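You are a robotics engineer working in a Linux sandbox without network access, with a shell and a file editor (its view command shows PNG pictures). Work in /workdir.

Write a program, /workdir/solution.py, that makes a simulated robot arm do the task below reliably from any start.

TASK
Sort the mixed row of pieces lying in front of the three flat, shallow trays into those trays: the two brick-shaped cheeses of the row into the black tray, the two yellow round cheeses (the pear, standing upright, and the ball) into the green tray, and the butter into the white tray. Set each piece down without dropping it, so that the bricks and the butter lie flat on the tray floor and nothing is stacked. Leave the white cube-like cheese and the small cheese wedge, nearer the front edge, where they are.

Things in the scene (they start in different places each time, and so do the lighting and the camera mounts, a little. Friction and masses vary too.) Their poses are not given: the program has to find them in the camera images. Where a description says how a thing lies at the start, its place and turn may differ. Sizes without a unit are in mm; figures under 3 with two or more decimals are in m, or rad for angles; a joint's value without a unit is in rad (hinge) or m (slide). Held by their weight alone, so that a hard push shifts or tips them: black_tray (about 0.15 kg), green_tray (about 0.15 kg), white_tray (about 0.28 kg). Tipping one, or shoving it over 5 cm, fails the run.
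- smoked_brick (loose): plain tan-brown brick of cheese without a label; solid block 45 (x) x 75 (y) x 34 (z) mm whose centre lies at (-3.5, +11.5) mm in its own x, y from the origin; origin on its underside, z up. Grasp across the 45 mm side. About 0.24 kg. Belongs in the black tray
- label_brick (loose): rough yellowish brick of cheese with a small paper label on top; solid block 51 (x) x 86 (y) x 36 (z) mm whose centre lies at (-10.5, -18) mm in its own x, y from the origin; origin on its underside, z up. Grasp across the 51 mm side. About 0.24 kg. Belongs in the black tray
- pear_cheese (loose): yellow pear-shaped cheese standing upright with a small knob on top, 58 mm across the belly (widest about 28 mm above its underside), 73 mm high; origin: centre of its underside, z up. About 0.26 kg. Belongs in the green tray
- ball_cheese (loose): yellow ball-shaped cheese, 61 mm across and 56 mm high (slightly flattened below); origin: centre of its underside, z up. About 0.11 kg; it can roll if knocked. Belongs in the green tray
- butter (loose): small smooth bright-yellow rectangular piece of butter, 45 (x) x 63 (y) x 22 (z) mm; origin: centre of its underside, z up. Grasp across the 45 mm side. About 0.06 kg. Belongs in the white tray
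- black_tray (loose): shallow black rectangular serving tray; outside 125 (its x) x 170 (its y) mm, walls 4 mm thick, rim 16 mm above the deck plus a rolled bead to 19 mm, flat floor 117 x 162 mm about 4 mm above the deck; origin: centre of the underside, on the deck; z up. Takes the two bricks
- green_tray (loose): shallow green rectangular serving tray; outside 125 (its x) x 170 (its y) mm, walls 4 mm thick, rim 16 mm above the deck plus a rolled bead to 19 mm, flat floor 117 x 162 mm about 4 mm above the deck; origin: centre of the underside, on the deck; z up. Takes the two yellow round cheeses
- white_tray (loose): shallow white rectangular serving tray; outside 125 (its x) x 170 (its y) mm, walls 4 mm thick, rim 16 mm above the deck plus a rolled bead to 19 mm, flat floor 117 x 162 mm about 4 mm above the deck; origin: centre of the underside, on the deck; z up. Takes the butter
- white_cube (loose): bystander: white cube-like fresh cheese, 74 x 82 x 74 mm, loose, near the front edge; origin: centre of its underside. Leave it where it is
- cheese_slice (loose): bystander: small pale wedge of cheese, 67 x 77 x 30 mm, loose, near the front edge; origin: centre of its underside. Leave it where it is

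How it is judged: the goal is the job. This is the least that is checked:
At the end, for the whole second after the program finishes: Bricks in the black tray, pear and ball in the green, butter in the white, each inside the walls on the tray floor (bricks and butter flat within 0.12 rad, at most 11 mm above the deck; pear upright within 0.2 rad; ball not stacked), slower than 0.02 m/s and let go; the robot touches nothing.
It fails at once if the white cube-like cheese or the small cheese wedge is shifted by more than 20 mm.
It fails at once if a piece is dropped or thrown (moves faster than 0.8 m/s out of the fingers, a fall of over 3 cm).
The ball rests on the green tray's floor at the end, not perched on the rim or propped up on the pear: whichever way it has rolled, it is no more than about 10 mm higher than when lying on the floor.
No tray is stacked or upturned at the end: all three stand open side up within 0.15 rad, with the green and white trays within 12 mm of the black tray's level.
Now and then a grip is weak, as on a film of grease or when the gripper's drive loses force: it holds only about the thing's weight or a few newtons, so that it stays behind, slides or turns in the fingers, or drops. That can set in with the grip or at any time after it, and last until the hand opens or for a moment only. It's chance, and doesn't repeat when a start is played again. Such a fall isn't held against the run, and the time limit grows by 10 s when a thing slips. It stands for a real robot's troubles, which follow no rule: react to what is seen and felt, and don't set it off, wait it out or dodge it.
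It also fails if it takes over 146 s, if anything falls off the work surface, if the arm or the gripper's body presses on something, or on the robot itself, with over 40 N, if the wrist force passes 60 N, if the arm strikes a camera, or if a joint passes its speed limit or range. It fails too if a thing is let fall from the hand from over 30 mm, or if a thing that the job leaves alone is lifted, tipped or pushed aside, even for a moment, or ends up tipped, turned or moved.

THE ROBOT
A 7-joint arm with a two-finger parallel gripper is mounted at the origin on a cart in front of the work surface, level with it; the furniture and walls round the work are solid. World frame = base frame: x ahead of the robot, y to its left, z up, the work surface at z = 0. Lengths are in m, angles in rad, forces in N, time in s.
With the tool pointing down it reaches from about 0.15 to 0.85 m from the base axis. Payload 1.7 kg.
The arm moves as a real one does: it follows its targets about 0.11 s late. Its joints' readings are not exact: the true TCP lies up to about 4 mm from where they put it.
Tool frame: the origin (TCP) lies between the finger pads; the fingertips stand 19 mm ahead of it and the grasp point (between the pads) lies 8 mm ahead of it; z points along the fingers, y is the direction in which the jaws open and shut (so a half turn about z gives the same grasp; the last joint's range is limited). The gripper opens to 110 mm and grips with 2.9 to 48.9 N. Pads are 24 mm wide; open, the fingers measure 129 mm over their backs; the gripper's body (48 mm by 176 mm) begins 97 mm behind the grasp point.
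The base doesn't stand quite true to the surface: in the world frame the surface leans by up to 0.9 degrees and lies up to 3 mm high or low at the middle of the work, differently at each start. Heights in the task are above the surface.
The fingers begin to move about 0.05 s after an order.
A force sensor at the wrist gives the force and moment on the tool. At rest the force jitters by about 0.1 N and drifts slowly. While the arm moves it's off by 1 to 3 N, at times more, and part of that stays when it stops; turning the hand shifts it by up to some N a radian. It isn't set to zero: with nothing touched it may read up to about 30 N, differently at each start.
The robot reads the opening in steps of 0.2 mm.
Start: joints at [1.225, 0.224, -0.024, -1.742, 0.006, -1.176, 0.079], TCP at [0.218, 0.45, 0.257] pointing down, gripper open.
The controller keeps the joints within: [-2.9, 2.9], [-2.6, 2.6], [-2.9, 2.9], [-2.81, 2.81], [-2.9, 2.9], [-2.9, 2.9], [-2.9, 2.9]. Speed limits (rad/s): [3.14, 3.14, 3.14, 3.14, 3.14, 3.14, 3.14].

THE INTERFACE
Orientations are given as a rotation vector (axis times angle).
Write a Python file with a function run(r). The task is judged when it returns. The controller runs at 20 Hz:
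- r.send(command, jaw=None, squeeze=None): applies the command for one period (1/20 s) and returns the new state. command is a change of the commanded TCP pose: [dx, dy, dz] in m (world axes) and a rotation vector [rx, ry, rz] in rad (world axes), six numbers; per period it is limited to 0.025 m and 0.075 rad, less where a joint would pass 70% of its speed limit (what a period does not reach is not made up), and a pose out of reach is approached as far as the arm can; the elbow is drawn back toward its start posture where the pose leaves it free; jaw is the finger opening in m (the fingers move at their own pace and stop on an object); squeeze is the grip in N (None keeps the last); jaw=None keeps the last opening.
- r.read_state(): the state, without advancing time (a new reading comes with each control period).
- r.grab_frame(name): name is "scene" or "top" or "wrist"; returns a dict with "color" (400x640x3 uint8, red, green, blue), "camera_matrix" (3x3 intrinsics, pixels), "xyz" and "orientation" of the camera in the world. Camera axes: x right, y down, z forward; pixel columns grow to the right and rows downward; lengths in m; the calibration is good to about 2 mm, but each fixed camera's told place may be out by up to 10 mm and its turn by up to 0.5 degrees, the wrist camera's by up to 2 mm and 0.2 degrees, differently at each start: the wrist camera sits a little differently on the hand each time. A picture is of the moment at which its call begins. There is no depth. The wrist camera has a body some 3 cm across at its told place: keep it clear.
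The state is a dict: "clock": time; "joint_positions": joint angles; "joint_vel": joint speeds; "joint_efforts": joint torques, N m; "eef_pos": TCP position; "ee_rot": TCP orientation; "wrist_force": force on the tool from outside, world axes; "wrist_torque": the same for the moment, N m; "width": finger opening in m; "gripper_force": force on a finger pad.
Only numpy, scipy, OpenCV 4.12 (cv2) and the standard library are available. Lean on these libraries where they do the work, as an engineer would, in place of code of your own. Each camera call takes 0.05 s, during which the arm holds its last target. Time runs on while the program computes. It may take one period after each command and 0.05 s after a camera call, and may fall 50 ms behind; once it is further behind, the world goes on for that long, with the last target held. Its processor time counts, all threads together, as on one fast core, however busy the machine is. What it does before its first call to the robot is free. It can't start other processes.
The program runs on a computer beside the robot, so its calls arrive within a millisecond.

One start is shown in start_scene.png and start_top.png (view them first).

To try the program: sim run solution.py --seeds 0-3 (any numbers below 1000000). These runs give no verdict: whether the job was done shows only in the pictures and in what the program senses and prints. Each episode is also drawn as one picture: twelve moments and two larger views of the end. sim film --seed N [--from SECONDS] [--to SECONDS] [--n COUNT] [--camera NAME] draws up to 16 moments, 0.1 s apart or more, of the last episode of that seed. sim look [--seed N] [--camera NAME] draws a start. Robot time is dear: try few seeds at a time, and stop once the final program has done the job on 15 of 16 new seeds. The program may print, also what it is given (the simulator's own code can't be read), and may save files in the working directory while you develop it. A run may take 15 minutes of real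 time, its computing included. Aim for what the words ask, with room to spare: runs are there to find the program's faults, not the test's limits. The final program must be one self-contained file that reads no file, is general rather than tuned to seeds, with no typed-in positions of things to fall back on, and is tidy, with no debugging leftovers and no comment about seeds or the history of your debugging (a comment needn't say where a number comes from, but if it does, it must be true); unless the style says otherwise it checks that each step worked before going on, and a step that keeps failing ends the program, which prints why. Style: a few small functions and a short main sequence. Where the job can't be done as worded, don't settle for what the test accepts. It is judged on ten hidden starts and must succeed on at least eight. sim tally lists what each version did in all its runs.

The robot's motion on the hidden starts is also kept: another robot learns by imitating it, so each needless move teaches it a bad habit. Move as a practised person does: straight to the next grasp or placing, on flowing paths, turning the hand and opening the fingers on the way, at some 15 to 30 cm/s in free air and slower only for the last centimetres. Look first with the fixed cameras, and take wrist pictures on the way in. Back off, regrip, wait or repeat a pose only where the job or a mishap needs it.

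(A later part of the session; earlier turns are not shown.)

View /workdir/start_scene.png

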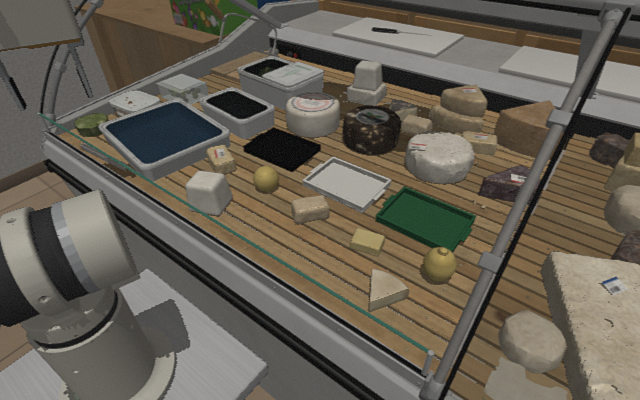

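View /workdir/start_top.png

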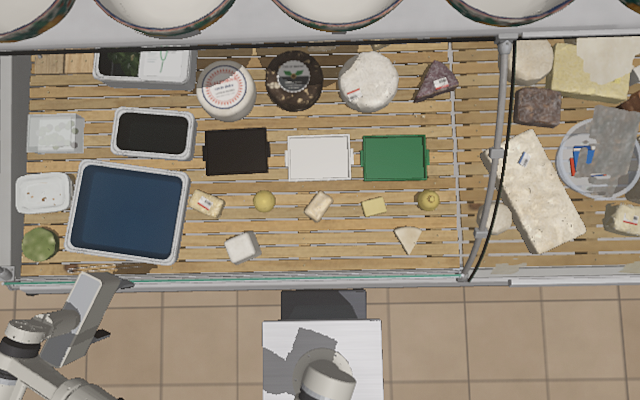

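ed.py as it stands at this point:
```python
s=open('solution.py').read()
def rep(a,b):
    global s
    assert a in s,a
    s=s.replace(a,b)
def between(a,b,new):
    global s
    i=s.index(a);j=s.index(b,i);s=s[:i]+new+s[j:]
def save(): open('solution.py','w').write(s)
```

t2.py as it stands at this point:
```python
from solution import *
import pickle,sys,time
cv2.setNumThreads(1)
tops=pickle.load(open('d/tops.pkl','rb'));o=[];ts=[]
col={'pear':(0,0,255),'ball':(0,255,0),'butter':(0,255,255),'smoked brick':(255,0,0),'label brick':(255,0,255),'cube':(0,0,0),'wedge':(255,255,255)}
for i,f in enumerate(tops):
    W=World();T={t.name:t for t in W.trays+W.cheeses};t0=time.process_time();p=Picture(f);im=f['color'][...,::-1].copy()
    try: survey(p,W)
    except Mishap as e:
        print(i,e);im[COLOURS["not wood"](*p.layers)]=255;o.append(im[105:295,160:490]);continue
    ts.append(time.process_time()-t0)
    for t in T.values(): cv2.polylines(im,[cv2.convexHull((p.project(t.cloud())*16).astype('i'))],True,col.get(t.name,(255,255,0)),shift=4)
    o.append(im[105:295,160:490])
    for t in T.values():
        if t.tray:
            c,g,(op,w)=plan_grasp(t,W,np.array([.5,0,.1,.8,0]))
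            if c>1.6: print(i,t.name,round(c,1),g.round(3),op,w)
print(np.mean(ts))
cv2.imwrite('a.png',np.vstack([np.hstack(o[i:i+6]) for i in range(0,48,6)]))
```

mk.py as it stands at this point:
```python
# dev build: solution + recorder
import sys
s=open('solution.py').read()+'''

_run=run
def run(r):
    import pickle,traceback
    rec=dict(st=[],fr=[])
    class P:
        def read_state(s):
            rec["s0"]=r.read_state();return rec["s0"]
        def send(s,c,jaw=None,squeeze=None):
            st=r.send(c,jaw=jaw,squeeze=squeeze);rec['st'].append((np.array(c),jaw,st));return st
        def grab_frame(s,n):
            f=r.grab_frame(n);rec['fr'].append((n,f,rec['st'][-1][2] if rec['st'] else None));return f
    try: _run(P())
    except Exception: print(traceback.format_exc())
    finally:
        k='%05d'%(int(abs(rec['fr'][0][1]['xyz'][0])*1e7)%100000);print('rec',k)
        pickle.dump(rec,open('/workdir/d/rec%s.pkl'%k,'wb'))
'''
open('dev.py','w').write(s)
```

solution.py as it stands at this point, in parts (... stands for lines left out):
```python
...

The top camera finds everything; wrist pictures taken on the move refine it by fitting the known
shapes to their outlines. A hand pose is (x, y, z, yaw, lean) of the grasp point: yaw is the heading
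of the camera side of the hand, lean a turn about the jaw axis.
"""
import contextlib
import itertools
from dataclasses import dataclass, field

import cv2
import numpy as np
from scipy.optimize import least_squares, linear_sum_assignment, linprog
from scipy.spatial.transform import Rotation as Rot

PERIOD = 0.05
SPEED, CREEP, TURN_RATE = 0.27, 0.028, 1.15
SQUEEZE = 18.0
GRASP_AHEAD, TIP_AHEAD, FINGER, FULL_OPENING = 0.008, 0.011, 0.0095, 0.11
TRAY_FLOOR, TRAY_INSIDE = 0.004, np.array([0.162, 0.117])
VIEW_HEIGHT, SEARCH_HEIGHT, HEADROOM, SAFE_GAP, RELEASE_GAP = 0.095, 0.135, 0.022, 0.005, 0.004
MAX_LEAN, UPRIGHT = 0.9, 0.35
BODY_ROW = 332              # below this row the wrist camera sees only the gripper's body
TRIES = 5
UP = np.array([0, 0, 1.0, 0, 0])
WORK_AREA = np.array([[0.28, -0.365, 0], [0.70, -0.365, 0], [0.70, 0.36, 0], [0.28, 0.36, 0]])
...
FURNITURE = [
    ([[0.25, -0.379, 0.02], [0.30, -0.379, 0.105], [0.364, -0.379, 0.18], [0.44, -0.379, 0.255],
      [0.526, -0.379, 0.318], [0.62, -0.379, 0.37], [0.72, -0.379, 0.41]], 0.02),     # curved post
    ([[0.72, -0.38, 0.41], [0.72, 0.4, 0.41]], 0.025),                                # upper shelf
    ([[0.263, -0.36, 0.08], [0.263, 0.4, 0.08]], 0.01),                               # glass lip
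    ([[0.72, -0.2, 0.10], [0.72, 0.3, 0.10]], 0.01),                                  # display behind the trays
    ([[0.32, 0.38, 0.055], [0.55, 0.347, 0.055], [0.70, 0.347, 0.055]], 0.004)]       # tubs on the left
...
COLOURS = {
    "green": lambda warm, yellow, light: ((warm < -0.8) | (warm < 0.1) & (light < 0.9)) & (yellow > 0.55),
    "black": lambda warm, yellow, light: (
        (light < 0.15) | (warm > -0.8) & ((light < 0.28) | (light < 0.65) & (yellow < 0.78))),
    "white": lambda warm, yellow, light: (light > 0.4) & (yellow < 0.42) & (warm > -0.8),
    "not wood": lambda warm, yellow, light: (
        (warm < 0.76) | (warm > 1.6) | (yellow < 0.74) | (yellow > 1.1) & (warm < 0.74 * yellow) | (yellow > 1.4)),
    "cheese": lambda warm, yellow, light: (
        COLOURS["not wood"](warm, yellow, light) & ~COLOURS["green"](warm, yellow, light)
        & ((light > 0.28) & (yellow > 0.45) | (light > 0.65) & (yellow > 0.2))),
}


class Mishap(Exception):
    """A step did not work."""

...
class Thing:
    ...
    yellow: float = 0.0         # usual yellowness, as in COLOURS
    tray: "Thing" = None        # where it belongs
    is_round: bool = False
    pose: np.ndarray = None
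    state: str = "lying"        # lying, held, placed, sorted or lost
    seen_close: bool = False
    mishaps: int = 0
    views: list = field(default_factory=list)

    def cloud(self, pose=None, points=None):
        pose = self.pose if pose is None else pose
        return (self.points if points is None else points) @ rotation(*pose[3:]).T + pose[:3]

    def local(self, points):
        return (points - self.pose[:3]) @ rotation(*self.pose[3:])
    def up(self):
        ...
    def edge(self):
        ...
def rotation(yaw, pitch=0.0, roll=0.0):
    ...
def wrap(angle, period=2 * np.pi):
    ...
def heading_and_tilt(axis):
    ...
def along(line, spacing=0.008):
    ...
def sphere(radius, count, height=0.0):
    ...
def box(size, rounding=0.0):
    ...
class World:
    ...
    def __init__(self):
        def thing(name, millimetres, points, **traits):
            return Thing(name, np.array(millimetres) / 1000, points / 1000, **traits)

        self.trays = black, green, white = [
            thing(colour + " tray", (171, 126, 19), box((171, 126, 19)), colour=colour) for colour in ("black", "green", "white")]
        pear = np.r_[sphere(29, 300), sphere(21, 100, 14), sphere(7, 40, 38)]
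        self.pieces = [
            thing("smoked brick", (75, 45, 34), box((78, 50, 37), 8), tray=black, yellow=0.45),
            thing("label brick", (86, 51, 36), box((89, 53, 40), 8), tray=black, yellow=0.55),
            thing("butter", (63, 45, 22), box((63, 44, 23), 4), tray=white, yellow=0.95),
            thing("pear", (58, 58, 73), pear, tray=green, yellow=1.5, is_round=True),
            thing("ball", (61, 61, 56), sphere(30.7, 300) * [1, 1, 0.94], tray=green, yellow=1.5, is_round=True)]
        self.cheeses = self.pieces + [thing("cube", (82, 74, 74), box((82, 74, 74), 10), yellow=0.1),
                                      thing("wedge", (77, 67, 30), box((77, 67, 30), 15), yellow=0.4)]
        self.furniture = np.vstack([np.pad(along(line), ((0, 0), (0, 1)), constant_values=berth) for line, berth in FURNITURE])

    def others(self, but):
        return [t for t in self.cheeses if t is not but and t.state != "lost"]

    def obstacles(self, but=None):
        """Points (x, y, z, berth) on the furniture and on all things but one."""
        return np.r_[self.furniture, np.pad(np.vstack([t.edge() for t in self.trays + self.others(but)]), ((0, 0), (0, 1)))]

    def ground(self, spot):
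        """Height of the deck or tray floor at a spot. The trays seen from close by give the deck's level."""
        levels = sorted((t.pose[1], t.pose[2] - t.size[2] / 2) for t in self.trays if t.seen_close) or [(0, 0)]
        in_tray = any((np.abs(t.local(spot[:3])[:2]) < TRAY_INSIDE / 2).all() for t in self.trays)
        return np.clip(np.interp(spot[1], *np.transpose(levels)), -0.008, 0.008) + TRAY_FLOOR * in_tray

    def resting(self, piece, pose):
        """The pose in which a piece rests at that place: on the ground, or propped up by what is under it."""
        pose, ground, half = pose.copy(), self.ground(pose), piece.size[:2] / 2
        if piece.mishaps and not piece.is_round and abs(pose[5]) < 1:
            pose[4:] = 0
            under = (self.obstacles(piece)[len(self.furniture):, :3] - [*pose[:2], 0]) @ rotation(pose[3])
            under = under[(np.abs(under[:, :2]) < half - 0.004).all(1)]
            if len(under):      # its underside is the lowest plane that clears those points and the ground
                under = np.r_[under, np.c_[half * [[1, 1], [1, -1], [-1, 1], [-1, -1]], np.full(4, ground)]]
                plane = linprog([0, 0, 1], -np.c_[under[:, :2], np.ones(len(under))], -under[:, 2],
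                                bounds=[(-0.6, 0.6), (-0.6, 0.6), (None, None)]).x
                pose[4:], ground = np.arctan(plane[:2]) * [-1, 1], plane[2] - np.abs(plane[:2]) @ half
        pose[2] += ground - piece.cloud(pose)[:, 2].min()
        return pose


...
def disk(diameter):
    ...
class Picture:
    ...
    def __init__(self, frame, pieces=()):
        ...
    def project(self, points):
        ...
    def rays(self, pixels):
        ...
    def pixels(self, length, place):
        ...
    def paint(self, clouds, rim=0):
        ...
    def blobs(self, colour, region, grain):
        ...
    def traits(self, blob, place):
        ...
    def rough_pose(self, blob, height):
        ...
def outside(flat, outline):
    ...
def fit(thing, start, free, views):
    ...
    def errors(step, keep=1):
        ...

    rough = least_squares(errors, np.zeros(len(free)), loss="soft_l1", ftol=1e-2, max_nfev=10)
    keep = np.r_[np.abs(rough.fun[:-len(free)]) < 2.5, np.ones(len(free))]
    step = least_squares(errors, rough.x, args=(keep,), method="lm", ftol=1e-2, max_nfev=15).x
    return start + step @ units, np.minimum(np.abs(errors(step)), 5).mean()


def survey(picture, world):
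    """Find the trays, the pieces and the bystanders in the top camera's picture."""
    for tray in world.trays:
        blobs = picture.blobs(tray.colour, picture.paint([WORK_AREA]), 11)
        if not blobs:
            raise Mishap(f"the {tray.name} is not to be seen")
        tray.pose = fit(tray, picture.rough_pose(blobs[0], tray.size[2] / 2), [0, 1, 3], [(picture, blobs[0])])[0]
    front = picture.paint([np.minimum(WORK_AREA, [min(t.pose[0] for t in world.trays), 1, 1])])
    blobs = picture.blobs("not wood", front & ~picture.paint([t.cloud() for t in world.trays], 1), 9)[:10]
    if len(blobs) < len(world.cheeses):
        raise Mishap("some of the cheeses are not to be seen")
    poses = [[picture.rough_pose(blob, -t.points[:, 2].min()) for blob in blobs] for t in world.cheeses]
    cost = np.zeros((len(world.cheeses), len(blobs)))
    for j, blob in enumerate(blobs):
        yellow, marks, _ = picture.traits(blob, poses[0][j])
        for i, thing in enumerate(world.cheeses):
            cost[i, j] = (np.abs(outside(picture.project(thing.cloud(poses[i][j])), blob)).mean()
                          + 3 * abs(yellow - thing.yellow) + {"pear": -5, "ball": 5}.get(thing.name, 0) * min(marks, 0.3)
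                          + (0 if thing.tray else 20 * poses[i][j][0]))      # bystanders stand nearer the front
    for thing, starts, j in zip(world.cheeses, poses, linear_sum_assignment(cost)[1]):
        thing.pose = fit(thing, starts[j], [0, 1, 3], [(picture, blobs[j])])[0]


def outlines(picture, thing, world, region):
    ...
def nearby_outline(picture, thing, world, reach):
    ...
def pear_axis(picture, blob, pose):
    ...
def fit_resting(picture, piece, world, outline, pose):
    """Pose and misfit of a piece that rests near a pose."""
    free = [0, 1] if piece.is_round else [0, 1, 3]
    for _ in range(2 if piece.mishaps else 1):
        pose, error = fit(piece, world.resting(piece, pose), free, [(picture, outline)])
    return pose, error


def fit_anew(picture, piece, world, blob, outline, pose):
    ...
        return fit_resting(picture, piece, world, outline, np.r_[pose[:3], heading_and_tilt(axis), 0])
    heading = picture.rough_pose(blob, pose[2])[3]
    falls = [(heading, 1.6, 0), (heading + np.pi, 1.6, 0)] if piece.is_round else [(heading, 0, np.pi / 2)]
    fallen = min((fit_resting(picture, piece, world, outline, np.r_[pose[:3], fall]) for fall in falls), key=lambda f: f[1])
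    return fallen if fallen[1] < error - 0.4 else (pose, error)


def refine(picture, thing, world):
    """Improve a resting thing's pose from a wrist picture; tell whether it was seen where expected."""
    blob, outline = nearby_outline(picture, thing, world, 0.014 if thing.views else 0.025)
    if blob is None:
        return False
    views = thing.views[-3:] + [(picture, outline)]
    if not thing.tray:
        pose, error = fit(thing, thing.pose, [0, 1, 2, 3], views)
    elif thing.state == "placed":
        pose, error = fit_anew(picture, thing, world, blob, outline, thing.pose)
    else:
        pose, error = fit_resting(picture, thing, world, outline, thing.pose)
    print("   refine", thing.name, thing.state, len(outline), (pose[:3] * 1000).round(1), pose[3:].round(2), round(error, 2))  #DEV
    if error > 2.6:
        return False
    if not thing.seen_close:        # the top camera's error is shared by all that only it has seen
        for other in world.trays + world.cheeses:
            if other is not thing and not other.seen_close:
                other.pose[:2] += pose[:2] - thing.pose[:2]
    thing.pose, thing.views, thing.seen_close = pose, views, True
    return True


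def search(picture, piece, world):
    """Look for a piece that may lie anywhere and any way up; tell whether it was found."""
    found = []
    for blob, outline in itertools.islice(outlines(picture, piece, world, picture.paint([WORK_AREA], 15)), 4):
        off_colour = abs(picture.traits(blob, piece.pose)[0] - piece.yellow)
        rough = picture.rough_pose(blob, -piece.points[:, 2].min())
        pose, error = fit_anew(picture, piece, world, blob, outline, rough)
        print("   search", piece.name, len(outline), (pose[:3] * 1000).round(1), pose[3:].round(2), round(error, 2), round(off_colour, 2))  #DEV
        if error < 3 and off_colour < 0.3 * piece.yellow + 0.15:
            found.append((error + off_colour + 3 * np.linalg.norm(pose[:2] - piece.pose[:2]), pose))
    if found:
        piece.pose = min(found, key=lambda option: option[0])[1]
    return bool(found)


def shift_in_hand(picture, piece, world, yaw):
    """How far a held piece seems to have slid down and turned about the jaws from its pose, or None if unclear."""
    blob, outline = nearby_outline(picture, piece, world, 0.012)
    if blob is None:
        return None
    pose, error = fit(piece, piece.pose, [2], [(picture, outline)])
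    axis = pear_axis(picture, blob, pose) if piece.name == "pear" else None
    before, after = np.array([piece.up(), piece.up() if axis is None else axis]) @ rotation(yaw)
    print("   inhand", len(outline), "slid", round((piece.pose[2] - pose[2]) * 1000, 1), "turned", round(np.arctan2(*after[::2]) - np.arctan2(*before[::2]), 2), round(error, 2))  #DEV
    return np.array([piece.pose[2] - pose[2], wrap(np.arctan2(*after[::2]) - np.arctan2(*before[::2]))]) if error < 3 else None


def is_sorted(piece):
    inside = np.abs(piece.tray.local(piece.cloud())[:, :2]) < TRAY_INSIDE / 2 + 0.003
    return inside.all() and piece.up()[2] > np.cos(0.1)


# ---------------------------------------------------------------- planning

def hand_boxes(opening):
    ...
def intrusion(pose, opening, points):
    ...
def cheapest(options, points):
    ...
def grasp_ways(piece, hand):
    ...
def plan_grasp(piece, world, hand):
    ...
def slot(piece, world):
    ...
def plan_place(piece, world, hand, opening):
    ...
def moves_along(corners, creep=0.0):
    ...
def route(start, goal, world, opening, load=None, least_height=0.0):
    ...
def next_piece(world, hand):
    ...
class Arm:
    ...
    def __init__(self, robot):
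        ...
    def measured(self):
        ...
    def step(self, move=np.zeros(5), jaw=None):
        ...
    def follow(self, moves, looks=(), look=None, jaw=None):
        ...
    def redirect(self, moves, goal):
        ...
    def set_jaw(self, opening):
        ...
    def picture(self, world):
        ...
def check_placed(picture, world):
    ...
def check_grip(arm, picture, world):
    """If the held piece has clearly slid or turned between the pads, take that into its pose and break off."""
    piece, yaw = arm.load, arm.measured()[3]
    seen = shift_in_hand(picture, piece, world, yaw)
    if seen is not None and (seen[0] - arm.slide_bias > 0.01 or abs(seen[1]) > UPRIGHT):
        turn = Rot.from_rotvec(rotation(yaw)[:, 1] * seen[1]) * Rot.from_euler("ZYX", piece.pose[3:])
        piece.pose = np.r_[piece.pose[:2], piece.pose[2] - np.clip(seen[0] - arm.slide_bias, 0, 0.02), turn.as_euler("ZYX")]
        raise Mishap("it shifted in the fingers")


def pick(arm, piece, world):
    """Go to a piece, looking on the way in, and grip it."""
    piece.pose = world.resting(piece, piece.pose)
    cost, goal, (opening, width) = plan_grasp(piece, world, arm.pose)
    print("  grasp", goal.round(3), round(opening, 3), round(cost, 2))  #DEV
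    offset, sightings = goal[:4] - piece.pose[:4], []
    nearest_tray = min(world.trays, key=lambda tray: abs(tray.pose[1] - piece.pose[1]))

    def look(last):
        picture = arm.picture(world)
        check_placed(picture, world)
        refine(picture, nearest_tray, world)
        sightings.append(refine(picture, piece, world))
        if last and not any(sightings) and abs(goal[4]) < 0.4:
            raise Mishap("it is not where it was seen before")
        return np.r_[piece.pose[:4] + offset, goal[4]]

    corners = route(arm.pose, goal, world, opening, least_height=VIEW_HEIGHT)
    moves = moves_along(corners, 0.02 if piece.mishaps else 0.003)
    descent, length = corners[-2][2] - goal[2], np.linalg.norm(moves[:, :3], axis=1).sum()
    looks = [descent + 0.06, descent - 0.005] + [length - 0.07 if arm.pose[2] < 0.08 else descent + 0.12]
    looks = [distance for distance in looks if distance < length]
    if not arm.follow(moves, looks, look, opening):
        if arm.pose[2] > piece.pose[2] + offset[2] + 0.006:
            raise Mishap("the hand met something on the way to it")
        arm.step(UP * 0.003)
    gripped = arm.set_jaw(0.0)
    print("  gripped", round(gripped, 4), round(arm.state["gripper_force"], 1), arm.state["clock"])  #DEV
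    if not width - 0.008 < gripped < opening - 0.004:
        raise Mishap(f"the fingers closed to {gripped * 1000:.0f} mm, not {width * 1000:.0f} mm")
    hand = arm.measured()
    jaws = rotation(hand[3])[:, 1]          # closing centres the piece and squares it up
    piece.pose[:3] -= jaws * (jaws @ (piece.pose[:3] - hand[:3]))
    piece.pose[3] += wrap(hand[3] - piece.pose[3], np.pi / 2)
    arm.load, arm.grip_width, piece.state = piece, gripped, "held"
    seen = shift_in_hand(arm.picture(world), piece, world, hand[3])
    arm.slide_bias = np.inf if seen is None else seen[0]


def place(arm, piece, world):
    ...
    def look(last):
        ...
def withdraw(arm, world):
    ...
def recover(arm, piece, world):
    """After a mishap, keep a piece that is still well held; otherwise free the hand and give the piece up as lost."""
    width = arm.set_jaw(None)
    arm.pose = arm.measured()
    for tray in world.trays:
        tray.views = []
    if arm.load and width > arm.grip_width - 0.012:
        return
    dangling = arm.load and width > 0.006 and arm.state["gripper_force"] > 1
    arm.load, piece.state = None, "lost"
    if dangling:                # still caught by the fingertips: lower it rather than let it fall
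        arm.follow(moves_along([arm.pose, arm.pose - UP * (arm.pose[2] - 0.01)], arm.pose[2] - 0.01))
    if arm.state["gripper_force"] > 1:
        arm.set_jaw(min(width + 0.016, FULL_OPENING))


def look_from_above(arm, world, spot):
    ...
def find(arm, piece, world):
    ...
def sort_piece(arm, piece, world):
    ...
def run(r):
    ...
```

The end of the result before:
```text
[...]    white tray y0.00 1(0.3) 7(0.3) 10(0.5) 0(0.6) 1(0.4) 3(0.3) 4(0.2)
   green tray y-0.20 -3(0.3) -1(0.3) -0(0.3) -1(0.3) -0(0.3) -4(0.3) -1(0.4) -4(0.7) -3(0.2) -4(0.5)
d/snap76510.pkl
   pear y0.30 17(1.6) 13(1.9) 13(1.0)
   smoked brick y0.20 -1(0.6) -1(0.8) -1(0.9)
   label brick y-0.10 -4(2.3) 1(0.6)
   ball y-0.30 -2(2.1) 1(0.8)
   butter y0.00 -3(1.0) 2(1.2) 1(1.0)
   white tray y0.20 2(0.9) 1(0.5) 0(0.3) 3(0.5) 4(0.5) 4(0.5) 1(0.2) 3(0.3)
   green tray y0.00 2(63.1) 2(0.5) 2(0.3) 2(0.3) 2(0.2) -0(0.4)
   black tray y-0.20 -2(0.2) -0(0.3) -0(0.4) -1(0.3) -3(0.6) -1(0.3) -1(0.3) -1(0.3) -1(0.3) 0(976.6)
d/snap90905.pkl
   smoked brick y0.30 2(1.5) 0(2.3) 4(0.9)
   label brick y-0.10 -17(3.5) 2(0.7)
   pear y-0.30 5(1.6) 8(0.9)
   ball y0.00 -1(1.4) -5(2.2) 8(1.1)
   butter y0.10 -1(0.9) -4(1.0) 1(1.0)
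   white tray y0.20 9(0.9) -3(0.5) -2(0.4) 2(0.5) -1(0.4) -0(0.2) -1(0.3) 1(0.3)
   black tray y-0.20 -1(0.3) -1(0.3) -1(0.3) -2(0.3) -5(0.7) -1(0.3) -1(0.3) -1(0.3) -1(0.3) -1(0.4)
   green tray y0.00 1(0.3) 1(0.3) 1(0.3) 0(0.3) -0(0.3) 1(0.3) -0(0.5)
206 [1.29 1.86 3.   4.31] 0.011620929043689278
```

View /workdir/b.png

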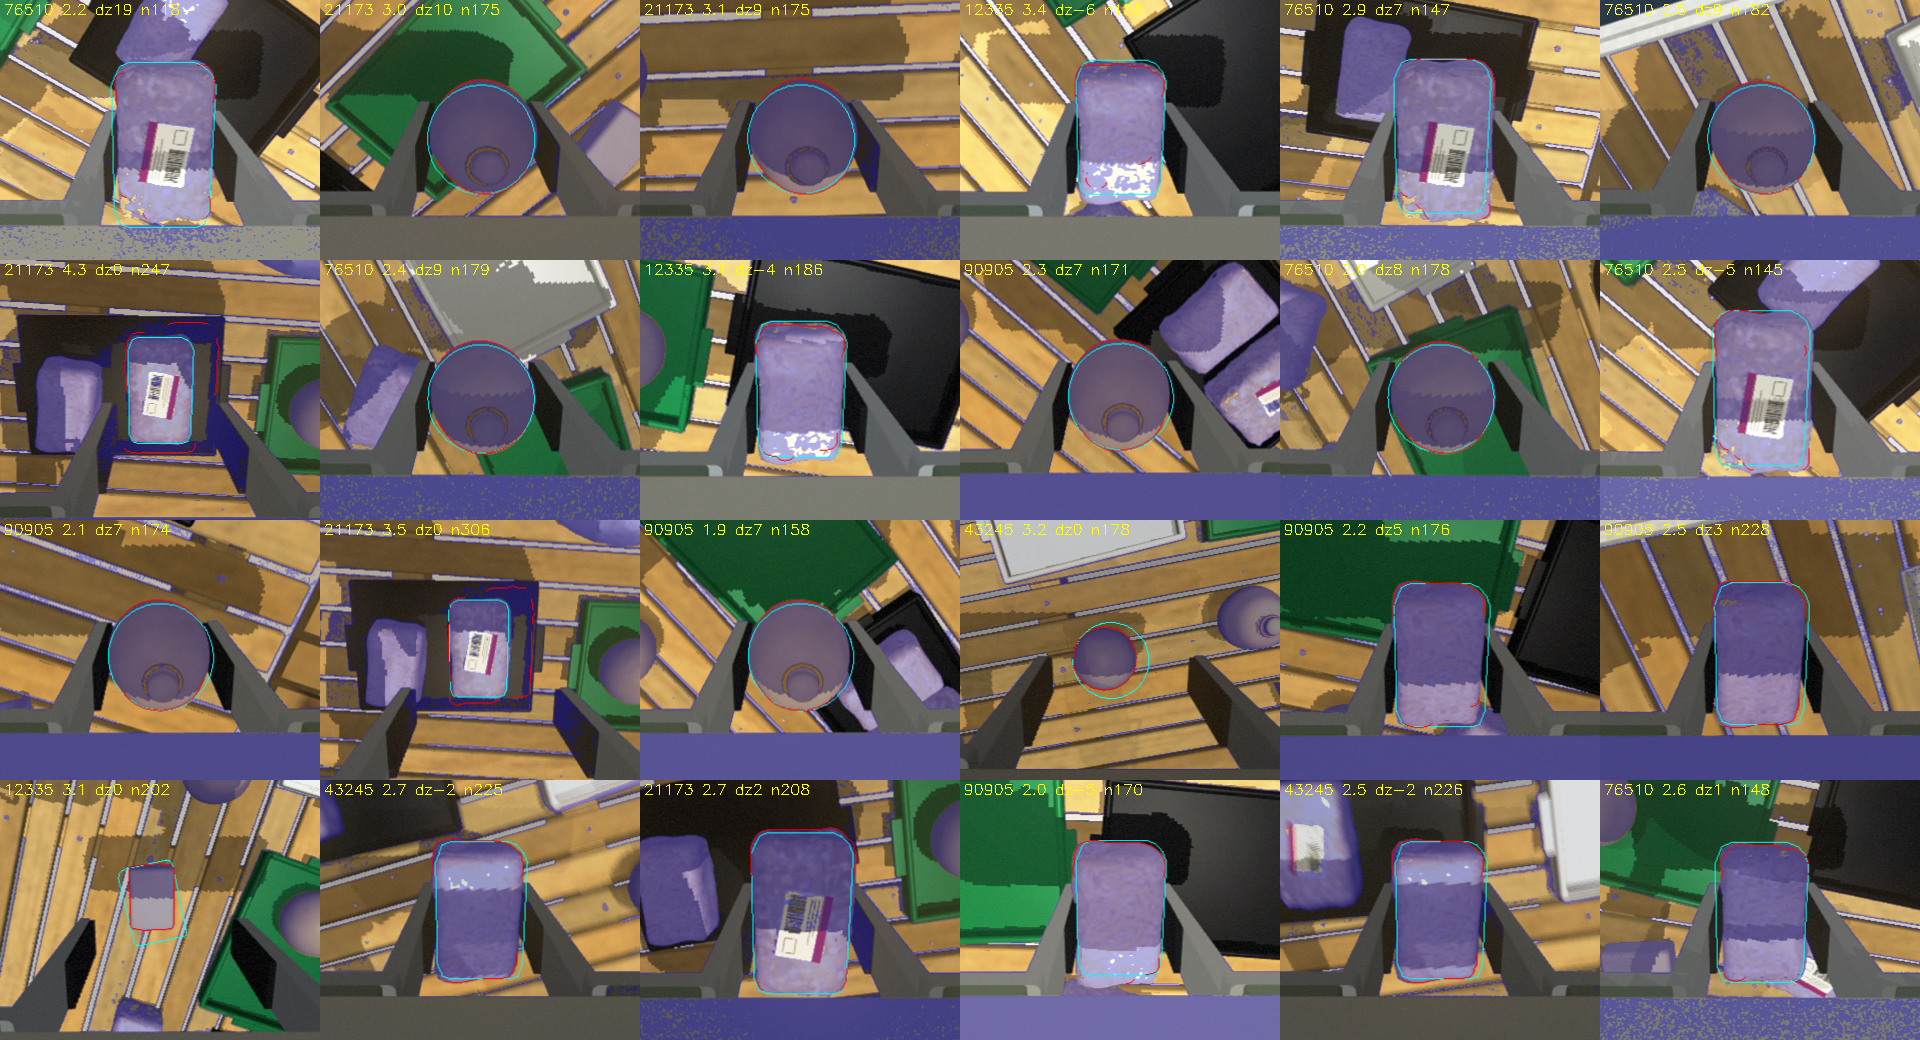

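```bash
cd /workdir; python3 - <<'E'
from ed import *
rep("((light > 0.28) & (yellow > 0.45)","((light > 0.37) & (yellow > 0.45)")
rep("sphere(29, 300), sphere(21","sphere(30, 300) * [1, 1, 0.95], sphere(21")
rep("    views: list = field(default_factory=list)\n","")
rep("from dataclasses import dataclass, field","from dataclasses import dataclass")
rep('''    def others(self, but):''','''    def note_level(self, y, height):
        """Take one more sighting of the deck's height into the line that gives its level from left to right."""
        self.sightings.append((y, height))
        ys, heights = np.transpose(self.sightings)
        usual = np.array([0.008, 0.003])        # slope and height
        self.level = usual * least_squares(
            lambda line: np.r_[(np.polyval(line * usual, ys) - heights) / 0.0025, line], self.level / usual, loss="soft_l1", ftol=1e-3).x
        for tray in self.trays:
            tray.pose[2] = np.polyval(self.level, tray.pose[1]) + tray.size[2] / 2

    def others(self, but):''')
rep('''for line, berth in FURNITURE])
''','''for line, berth in FURNITURE])
        self.sightings, self.level = [], np.zeros(2)
''')
between('        """Height of the deck or tray floor',"    def resting",'''        """Height of the deck or tray floor at a spot."""
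        in_tray = any((np.abs(t.local(spot[:3])[:2]) < TRAY_INSIDE / 2).all() for t in self.trays)
        return np.polyval(self.level, spot[1]) + TRAY_FLOOR * in_tray

''')
between("def fit(","def survey",'''def fit(picture, thing, outline, start, free):
    """The pose that best explains an outline, varying the free coordinates; and its misfit in pixels."""
    units, outline = np.diag([0.01, 0.01, 0.007, 0.3, 0.15, 0.15])[free], outline[::len(outline) // 80 + 1]

    def errors(step, keep=1):
        return np.r_[outside(picture.project(thing.cloud(start + step @ units)), outline), step] * keep

    rough = least_squares(errors, np.zeros(len(free)), loss="soft_l1", ftol=1e-2, max_nfev=10)
    keep = np.r_[np.abs(rough.fun[:-len(free)]) < 2.5, np.ones(len(free))]
    step = least_squares(errors, rough.x, args=(keep,), method="lm", ftol=1e-2, max_nfev=15).x
    return start + step @ units, np.minimum(np.abs(errors(step)), 5).mean()


''')
rep("fit(tray, picture.rough_pose(blobs[0], tray.size[2] / 2), [0, 1, 3], [(picture, blobs[0])])","fit(picture, tray, blobs[0], picture.rough_pose(blobs[0], tray.size[2] / 2), [0, 1, 3])")
rep("fit(thing, starts[j], [0, 1, 3], [(picture, blobs[j])])","fit(picture, thing, blobs[j], starts[j], [0, 1, 3])")
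rep("fit(piece, world.resting(piece, pose), free, [(picture, outline)])","fit(picture, piece, outline, world.resting(piece, pose), free)")
between("def refine(","def search",'''def fit_tray(picture, tray, world, outline):
    """Pose and misfit of a tray. Its apparent size also tells the deck's height."""
    pose, error = fit(picture, tray, outline, tray.pose, [0, 1, 2, 3])
    if error < 2:
        world.note_level(pose[1], pose[2] - tray.size[2] / 2)
    pose, error = fit(picture, tray, outline, tray.pose, [0, 1, 3])
    return (pose + tray.pose) / 2 if tray.seen_close else pose, error


def refine(picture, thing, world):
    """Improve a resting thing's pose from a wrist picture; tell whether it was seen where expected."""
    blob, outline = nearby_outline(picture, thing, world, 0.016 if thing.seen_close else 0.025)
    if blob is None:
        return False
    if not thing.tray:
        pose, error = fit_tray(picture, thing, world, outline)
    elif thing.state == "placed":
        pose, error = fit_anew(picture, thing, world, blob, outline, thing.pose)
    else:
        pose, error = fit_resting(picture, thing, world, outline, thing.pose)
    print("   refine", thing.name, thing.state, len(outline), (pose[:3] * 1000).round(1), pose[3:].round(2), round(error, 2))  #DEV
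    if error > 2.6:
        return False
    if not thing.seen_close:        # the top camera's error is shared by all that only it has seen
        for other in world.trays + world.cheeses:
            if other is not thing and not other.seen_close:
                other.pose[:2] += pose[:2] - thing.pose[:2]
    thing.pose, thing.seen_close = pose, True
    return True


''')
between("def shift_in_hand","def is_sorted",'''def shift_in_hand(picture, piece, world, yaw):
    """How far a held piece seems to have slid down (nan if unclear) and turned about the jaws from its pose."""
    blob, outline = nearby_outline(picture, piece, world, 0.012)
    if blob is None:
        return np.nan, 0.0
    pose, error = fit(picture, piece, outline, piece.pose, [2])
    overlapped = (picture.paint([piece.cloud()], 4) & picture.paint([t.cloud() for t in world.others(piece)])).any()
    axis = pear_axis(picture, blob, pose) if piece.name == "pear" else None
    before, after = np.array([piece.up(), piece.up() if axis is None else axis]) @ rotation(yaw)
    print("   inhand", len(outline), "slid", round((piece.pose[2] - pose[2]) * 1000, 1), "turned", round(np.arctan2(*after[::2]) - np.arctan2(*before[::2]), 2), round(error, 2), overlapped)  #DEV
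    slid = np.nan if overlapped or error > 3 else piece.pose[2] - pose[2]
    return slid, wrap(np.arctan2(*after[::2]) - np.arctan2(*before[::2]))


''')
between("    seen = shift_in_hand(picture, piece, world, yaw)","def pick(",'''    slid, turned = shift_in_hand(picture, piece, world, yaw)
    slid = np.clip(np.nan_to_num(slid - arm.slide_bias), 0, 0.02)
    if slid > 0.01 or abs(turned) > UPRIGHT:
        turn = Rot.from_rotvec(rotation(yaw)[:, 1] * turned) * Rot.from_euler("ZYX", piece.pose[3:])
        piece.pose = np.r_[piece.pose[:2], piece.pose[2] - slid, turn.as_euler("ZYX")]
        raise Mishap("it shifted in the fingers")


''')
rep('''    seen = shift_in_hand(arm.picture(world), piece, world, hand[3])
    arm.slide_bias = np.inf if seen is None else seen[0]
''','''    arm.slide_bias = shift_in_hand(arm.picture(world), piece, world, hand[3])[0]
''')
rep('''    for tray in world.trays:
        tray.views = []
''','')
save()
E
sed -i "s/S.fit(t,t.pose,\(.*\),\[(p,o)\])/S.fit(p,t,o,t.pose,\1)/" ut.py; python3 t2.py;  python3 ut.py "'tray' not in c[2] and c[1][0]=='wrist' and c[3][c[2]][1] in ('lying','placed')" b.png; python3 mk.py;  sim run dev.py --seeds 14,16-20 > log2.txt; grep -v "refine\|route\|inhand\|pear axis\| place \[\|lying \[\|check.*sorted\|gripped" log2.txt
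```

View /workdir/b.png

```text
12 butter 7.4 [ 0.455 -0.325  0.022  1.01   0.2  ] 0.08499999999999999 0.063
15 label brick 2.7 [ 0.483 -0.122  0.02   1.431  0.   ] 0.063 0.051
36 smoked brick 2.4 [ 0.464 -0.289  0.022 -1.059 -0.2  ] 0.068 0.045
0.0899632027083333
103 [0.8  1.02 1.51 2.1 ] 0.011977986203883484
seed 14: ran (31.5 s)
  peaks (forces smoothed over 0.04 s; joint_speed as a share of its limit): {'wrist_N': 15.77, 'joint_speed': 0.48}
  printed:
      grasp [0.459 0.284 0.02  1.799 0.   ] 0.068 0.6
      touched True [0.4 0.  0.8] 5.9
      grasp [0.437 0.035 0.026 0.058 0.   ] 0.08 0.09
      touched True [0.6 0.1 0.6] 11.35
      grasp [ 0.477 -0.281  0.024  1.75   0.   ] 0.067 0.69
      touched True [ 0.7 -0.7  2.4] 17.6
      grasp [0.47  0.152 0.026 1.824 0.   ] 0.083 0.26
      touched True [0.5 0.1 0.9] 23.4
      grasp [ 0.46  -0.106  0.022  2.034  0.   ] 0.073 0.41
      touched True [ 0.1 -0.4  2.1] 29.05
    All five pieces are in their trays.
    rec 21173
seed 16: ran (29.65 s, 0.05 s of it while the program computed)
  peaks (forces smoothed over 0.04 s; joint_speed as a share of its limit): {'wrist_N': 16.76, 'joint_speed': 0.33}
  printed:
      grasp [0.46  0.289 0.026 1.12  0.   ] 0.08 0.12
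      touched True [0.4 0.8 1.8] 5.2
      grasp [4.42e-01 1.00e-03 2.20e-02 1.72e+00 0.00e+00] 0.067 0.55
      touched True [ 0.7 -0.1 -1.5] 10.85
      grasp [0.487 0.091 0.029 1.743 0.   ] 0.083 0.25
      touched True [ 0.7 -0.   0.6] 16.15
      grasp [ 0.469 -0.144  0.023  1.802  0.   ] 0.068 0.29
      touched True [ 0.8 -0.5  0.1] 21.8
      grasp [ 0.467 -0.276  0.024 -1.023  0.   ] 0.073 1.77
      touched True [ 0.5 -0.3 -0.2] 27.15
    All five pieces are in their trays.
    rec 98774
seed 17: ran (28.53 s, 0.08 s of it while the program computed)
  peaks (forces smoothed over 0.04 s; joint_speed as a share of its limit): {'wrist_N': 17.46, 'joint_speed': 0.45}
  printed:
      grasp [0.481 0.313 0.02  1.132 0.   ] 0.073 0.13
      touched True [0.6 0.2 0.7] 5.5833
      grasp [0.488 0.181 0.024 0.112 0.   ] 0.067 0.15
      touched True [ 0.5  0.6 -0.7] 10.2333
      grasp [0.451 0.    0.03  0.025 0.   ] 0.08 0.09
      touched True [ 0.3 -0.2 -0.2] 15.3833
      grasp [ 0.476 -0.287  0.029  1.036  0.   ] 0.083 0.21
      touched True [ 0.4 -0.1  0.6] 20.4833
      grasp [ 0.48  -0.15   0.023  1.683  0.   ] 0.068 0.56
      touched True [ 0.5 -0.2  2.3] 26.1333
    All five pieces are in their trays.
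    rec 61469
seed 18: ran (29.85 s, 0.05 s of it while the program computed)
  peaks (forces smoothed over 0.04 s; joint_speed as a share of its limit): {'wrist_N': 15.57, 'joint_speed': 0.45}
  printed:
      grasp [0.474 0.301 0.026 1.12  0.   ] 0.083 0.12
      touched True [0.9 0.4 2. ] 6.25
      grasp [ 0.465 -0.281  0.027  1.12   0.   ] 0.08 0.12
      touched True [0.7 0.2 1.9] 11.05
      grasp [ 0.451 -0.156  0.024  1.894  0.   ] 0.068 0.67
      touched True [0.8 0.  3.9] 17.0
      grasp [0.474 0.137 0.024 1.386 0.   ] 0.067 0.9
      touched True [0.6 0.3 1.6] 22.45
      grasp [0.469 0.017 0.025 1.229 0.   ] 0.073 0.26
      touched True [1.1 0.1 3.1] 27.45
    All five pieces are in their trays.
    rec 08946
seed 19: ran (29.6 s)
  peaks (forces smoothed over 0.04 s; joint_speed as a share of its limit): {'wrist_N': 24.34, 'joint_speed': 0.42}
  printed:
      grasp [0.472 0.299 0.02  1.962 0.   ] 0.067 0.71
      touched True [ 0.3  0.6 -0.7] 4.8
      grasp [0.472 0.138 0.021 1.542 0.   ] 0.068 0.38
      touched True [1.  0.2 7.3] 9.95
      grasp [ 0.454 -0.002  0.027 -0.09   0.   ] 0.083 0.12
      touched True [0.8 0.2 1.6] 14.6
      grasp [ 0.464 -0.134  0.026 -0.907  0.   ] 0.08 0.28
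      touched True [ 0.6 -0.2  1.1] 19.55
      grasp [ 0.477 -0.295  0.02   1.718  0.   ] 0.063 2.35
      touched True [ 1.  -0.3  1.9] 27.15
    All five pieces are in their trays.
    rec 76359
seed 20: ran (33.11 s, 0.06 s of it while the program computed)
  peaks (forces smoothed over 0.04 s; joint_speed as a share of its limit): {'wrist_N': 21.09, 'joint_speed': 0.47}
  printed:
      grasp [0.442 0.265 0.026 1.12  0.   ] 0.083 0.12
      touched True [0.4 0.5 4.6] 6.3083
      grasp [ 0.422 -0.06   0.019  0.486  0.   ] 0.067 0.32
      touched True [0.5 0.1 0.5] 11.2583
      grasp [ 0.473 -0.15   0.023  1.816  0.   ] 0.068 0.96
      touched True [0.8 0.6 1.7] 17.4083
      grasp [0.415 0.09  0.027 0.006 0.   ] 0.08 0.1
      touched True [0.6 0.2 2. ] 23.4583
      grasp [ 0.465 -0.28   0.026  1.461  0.   ] 0.073 1.32
      touched True [0.3 0.2 3.8] 30.7083
    All five pieces are in their trays.
    rec 01815
seed 14 drawn, picture: /workdir/pics/film_27_14.png
seed 16 drawn, picture: /workdir/pics/film_27_16.png
seed 17 drawn, picture: /workdir/pics/film_27_17.png
seed 18 drawn, picture: /workdir/pics/film_27_18.png
seed 19 drawn, picture: /workdir/pics/film_27_19.png
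seed 20 drawn, picture: /workdir/pics/film_27_20.png
6 run
```

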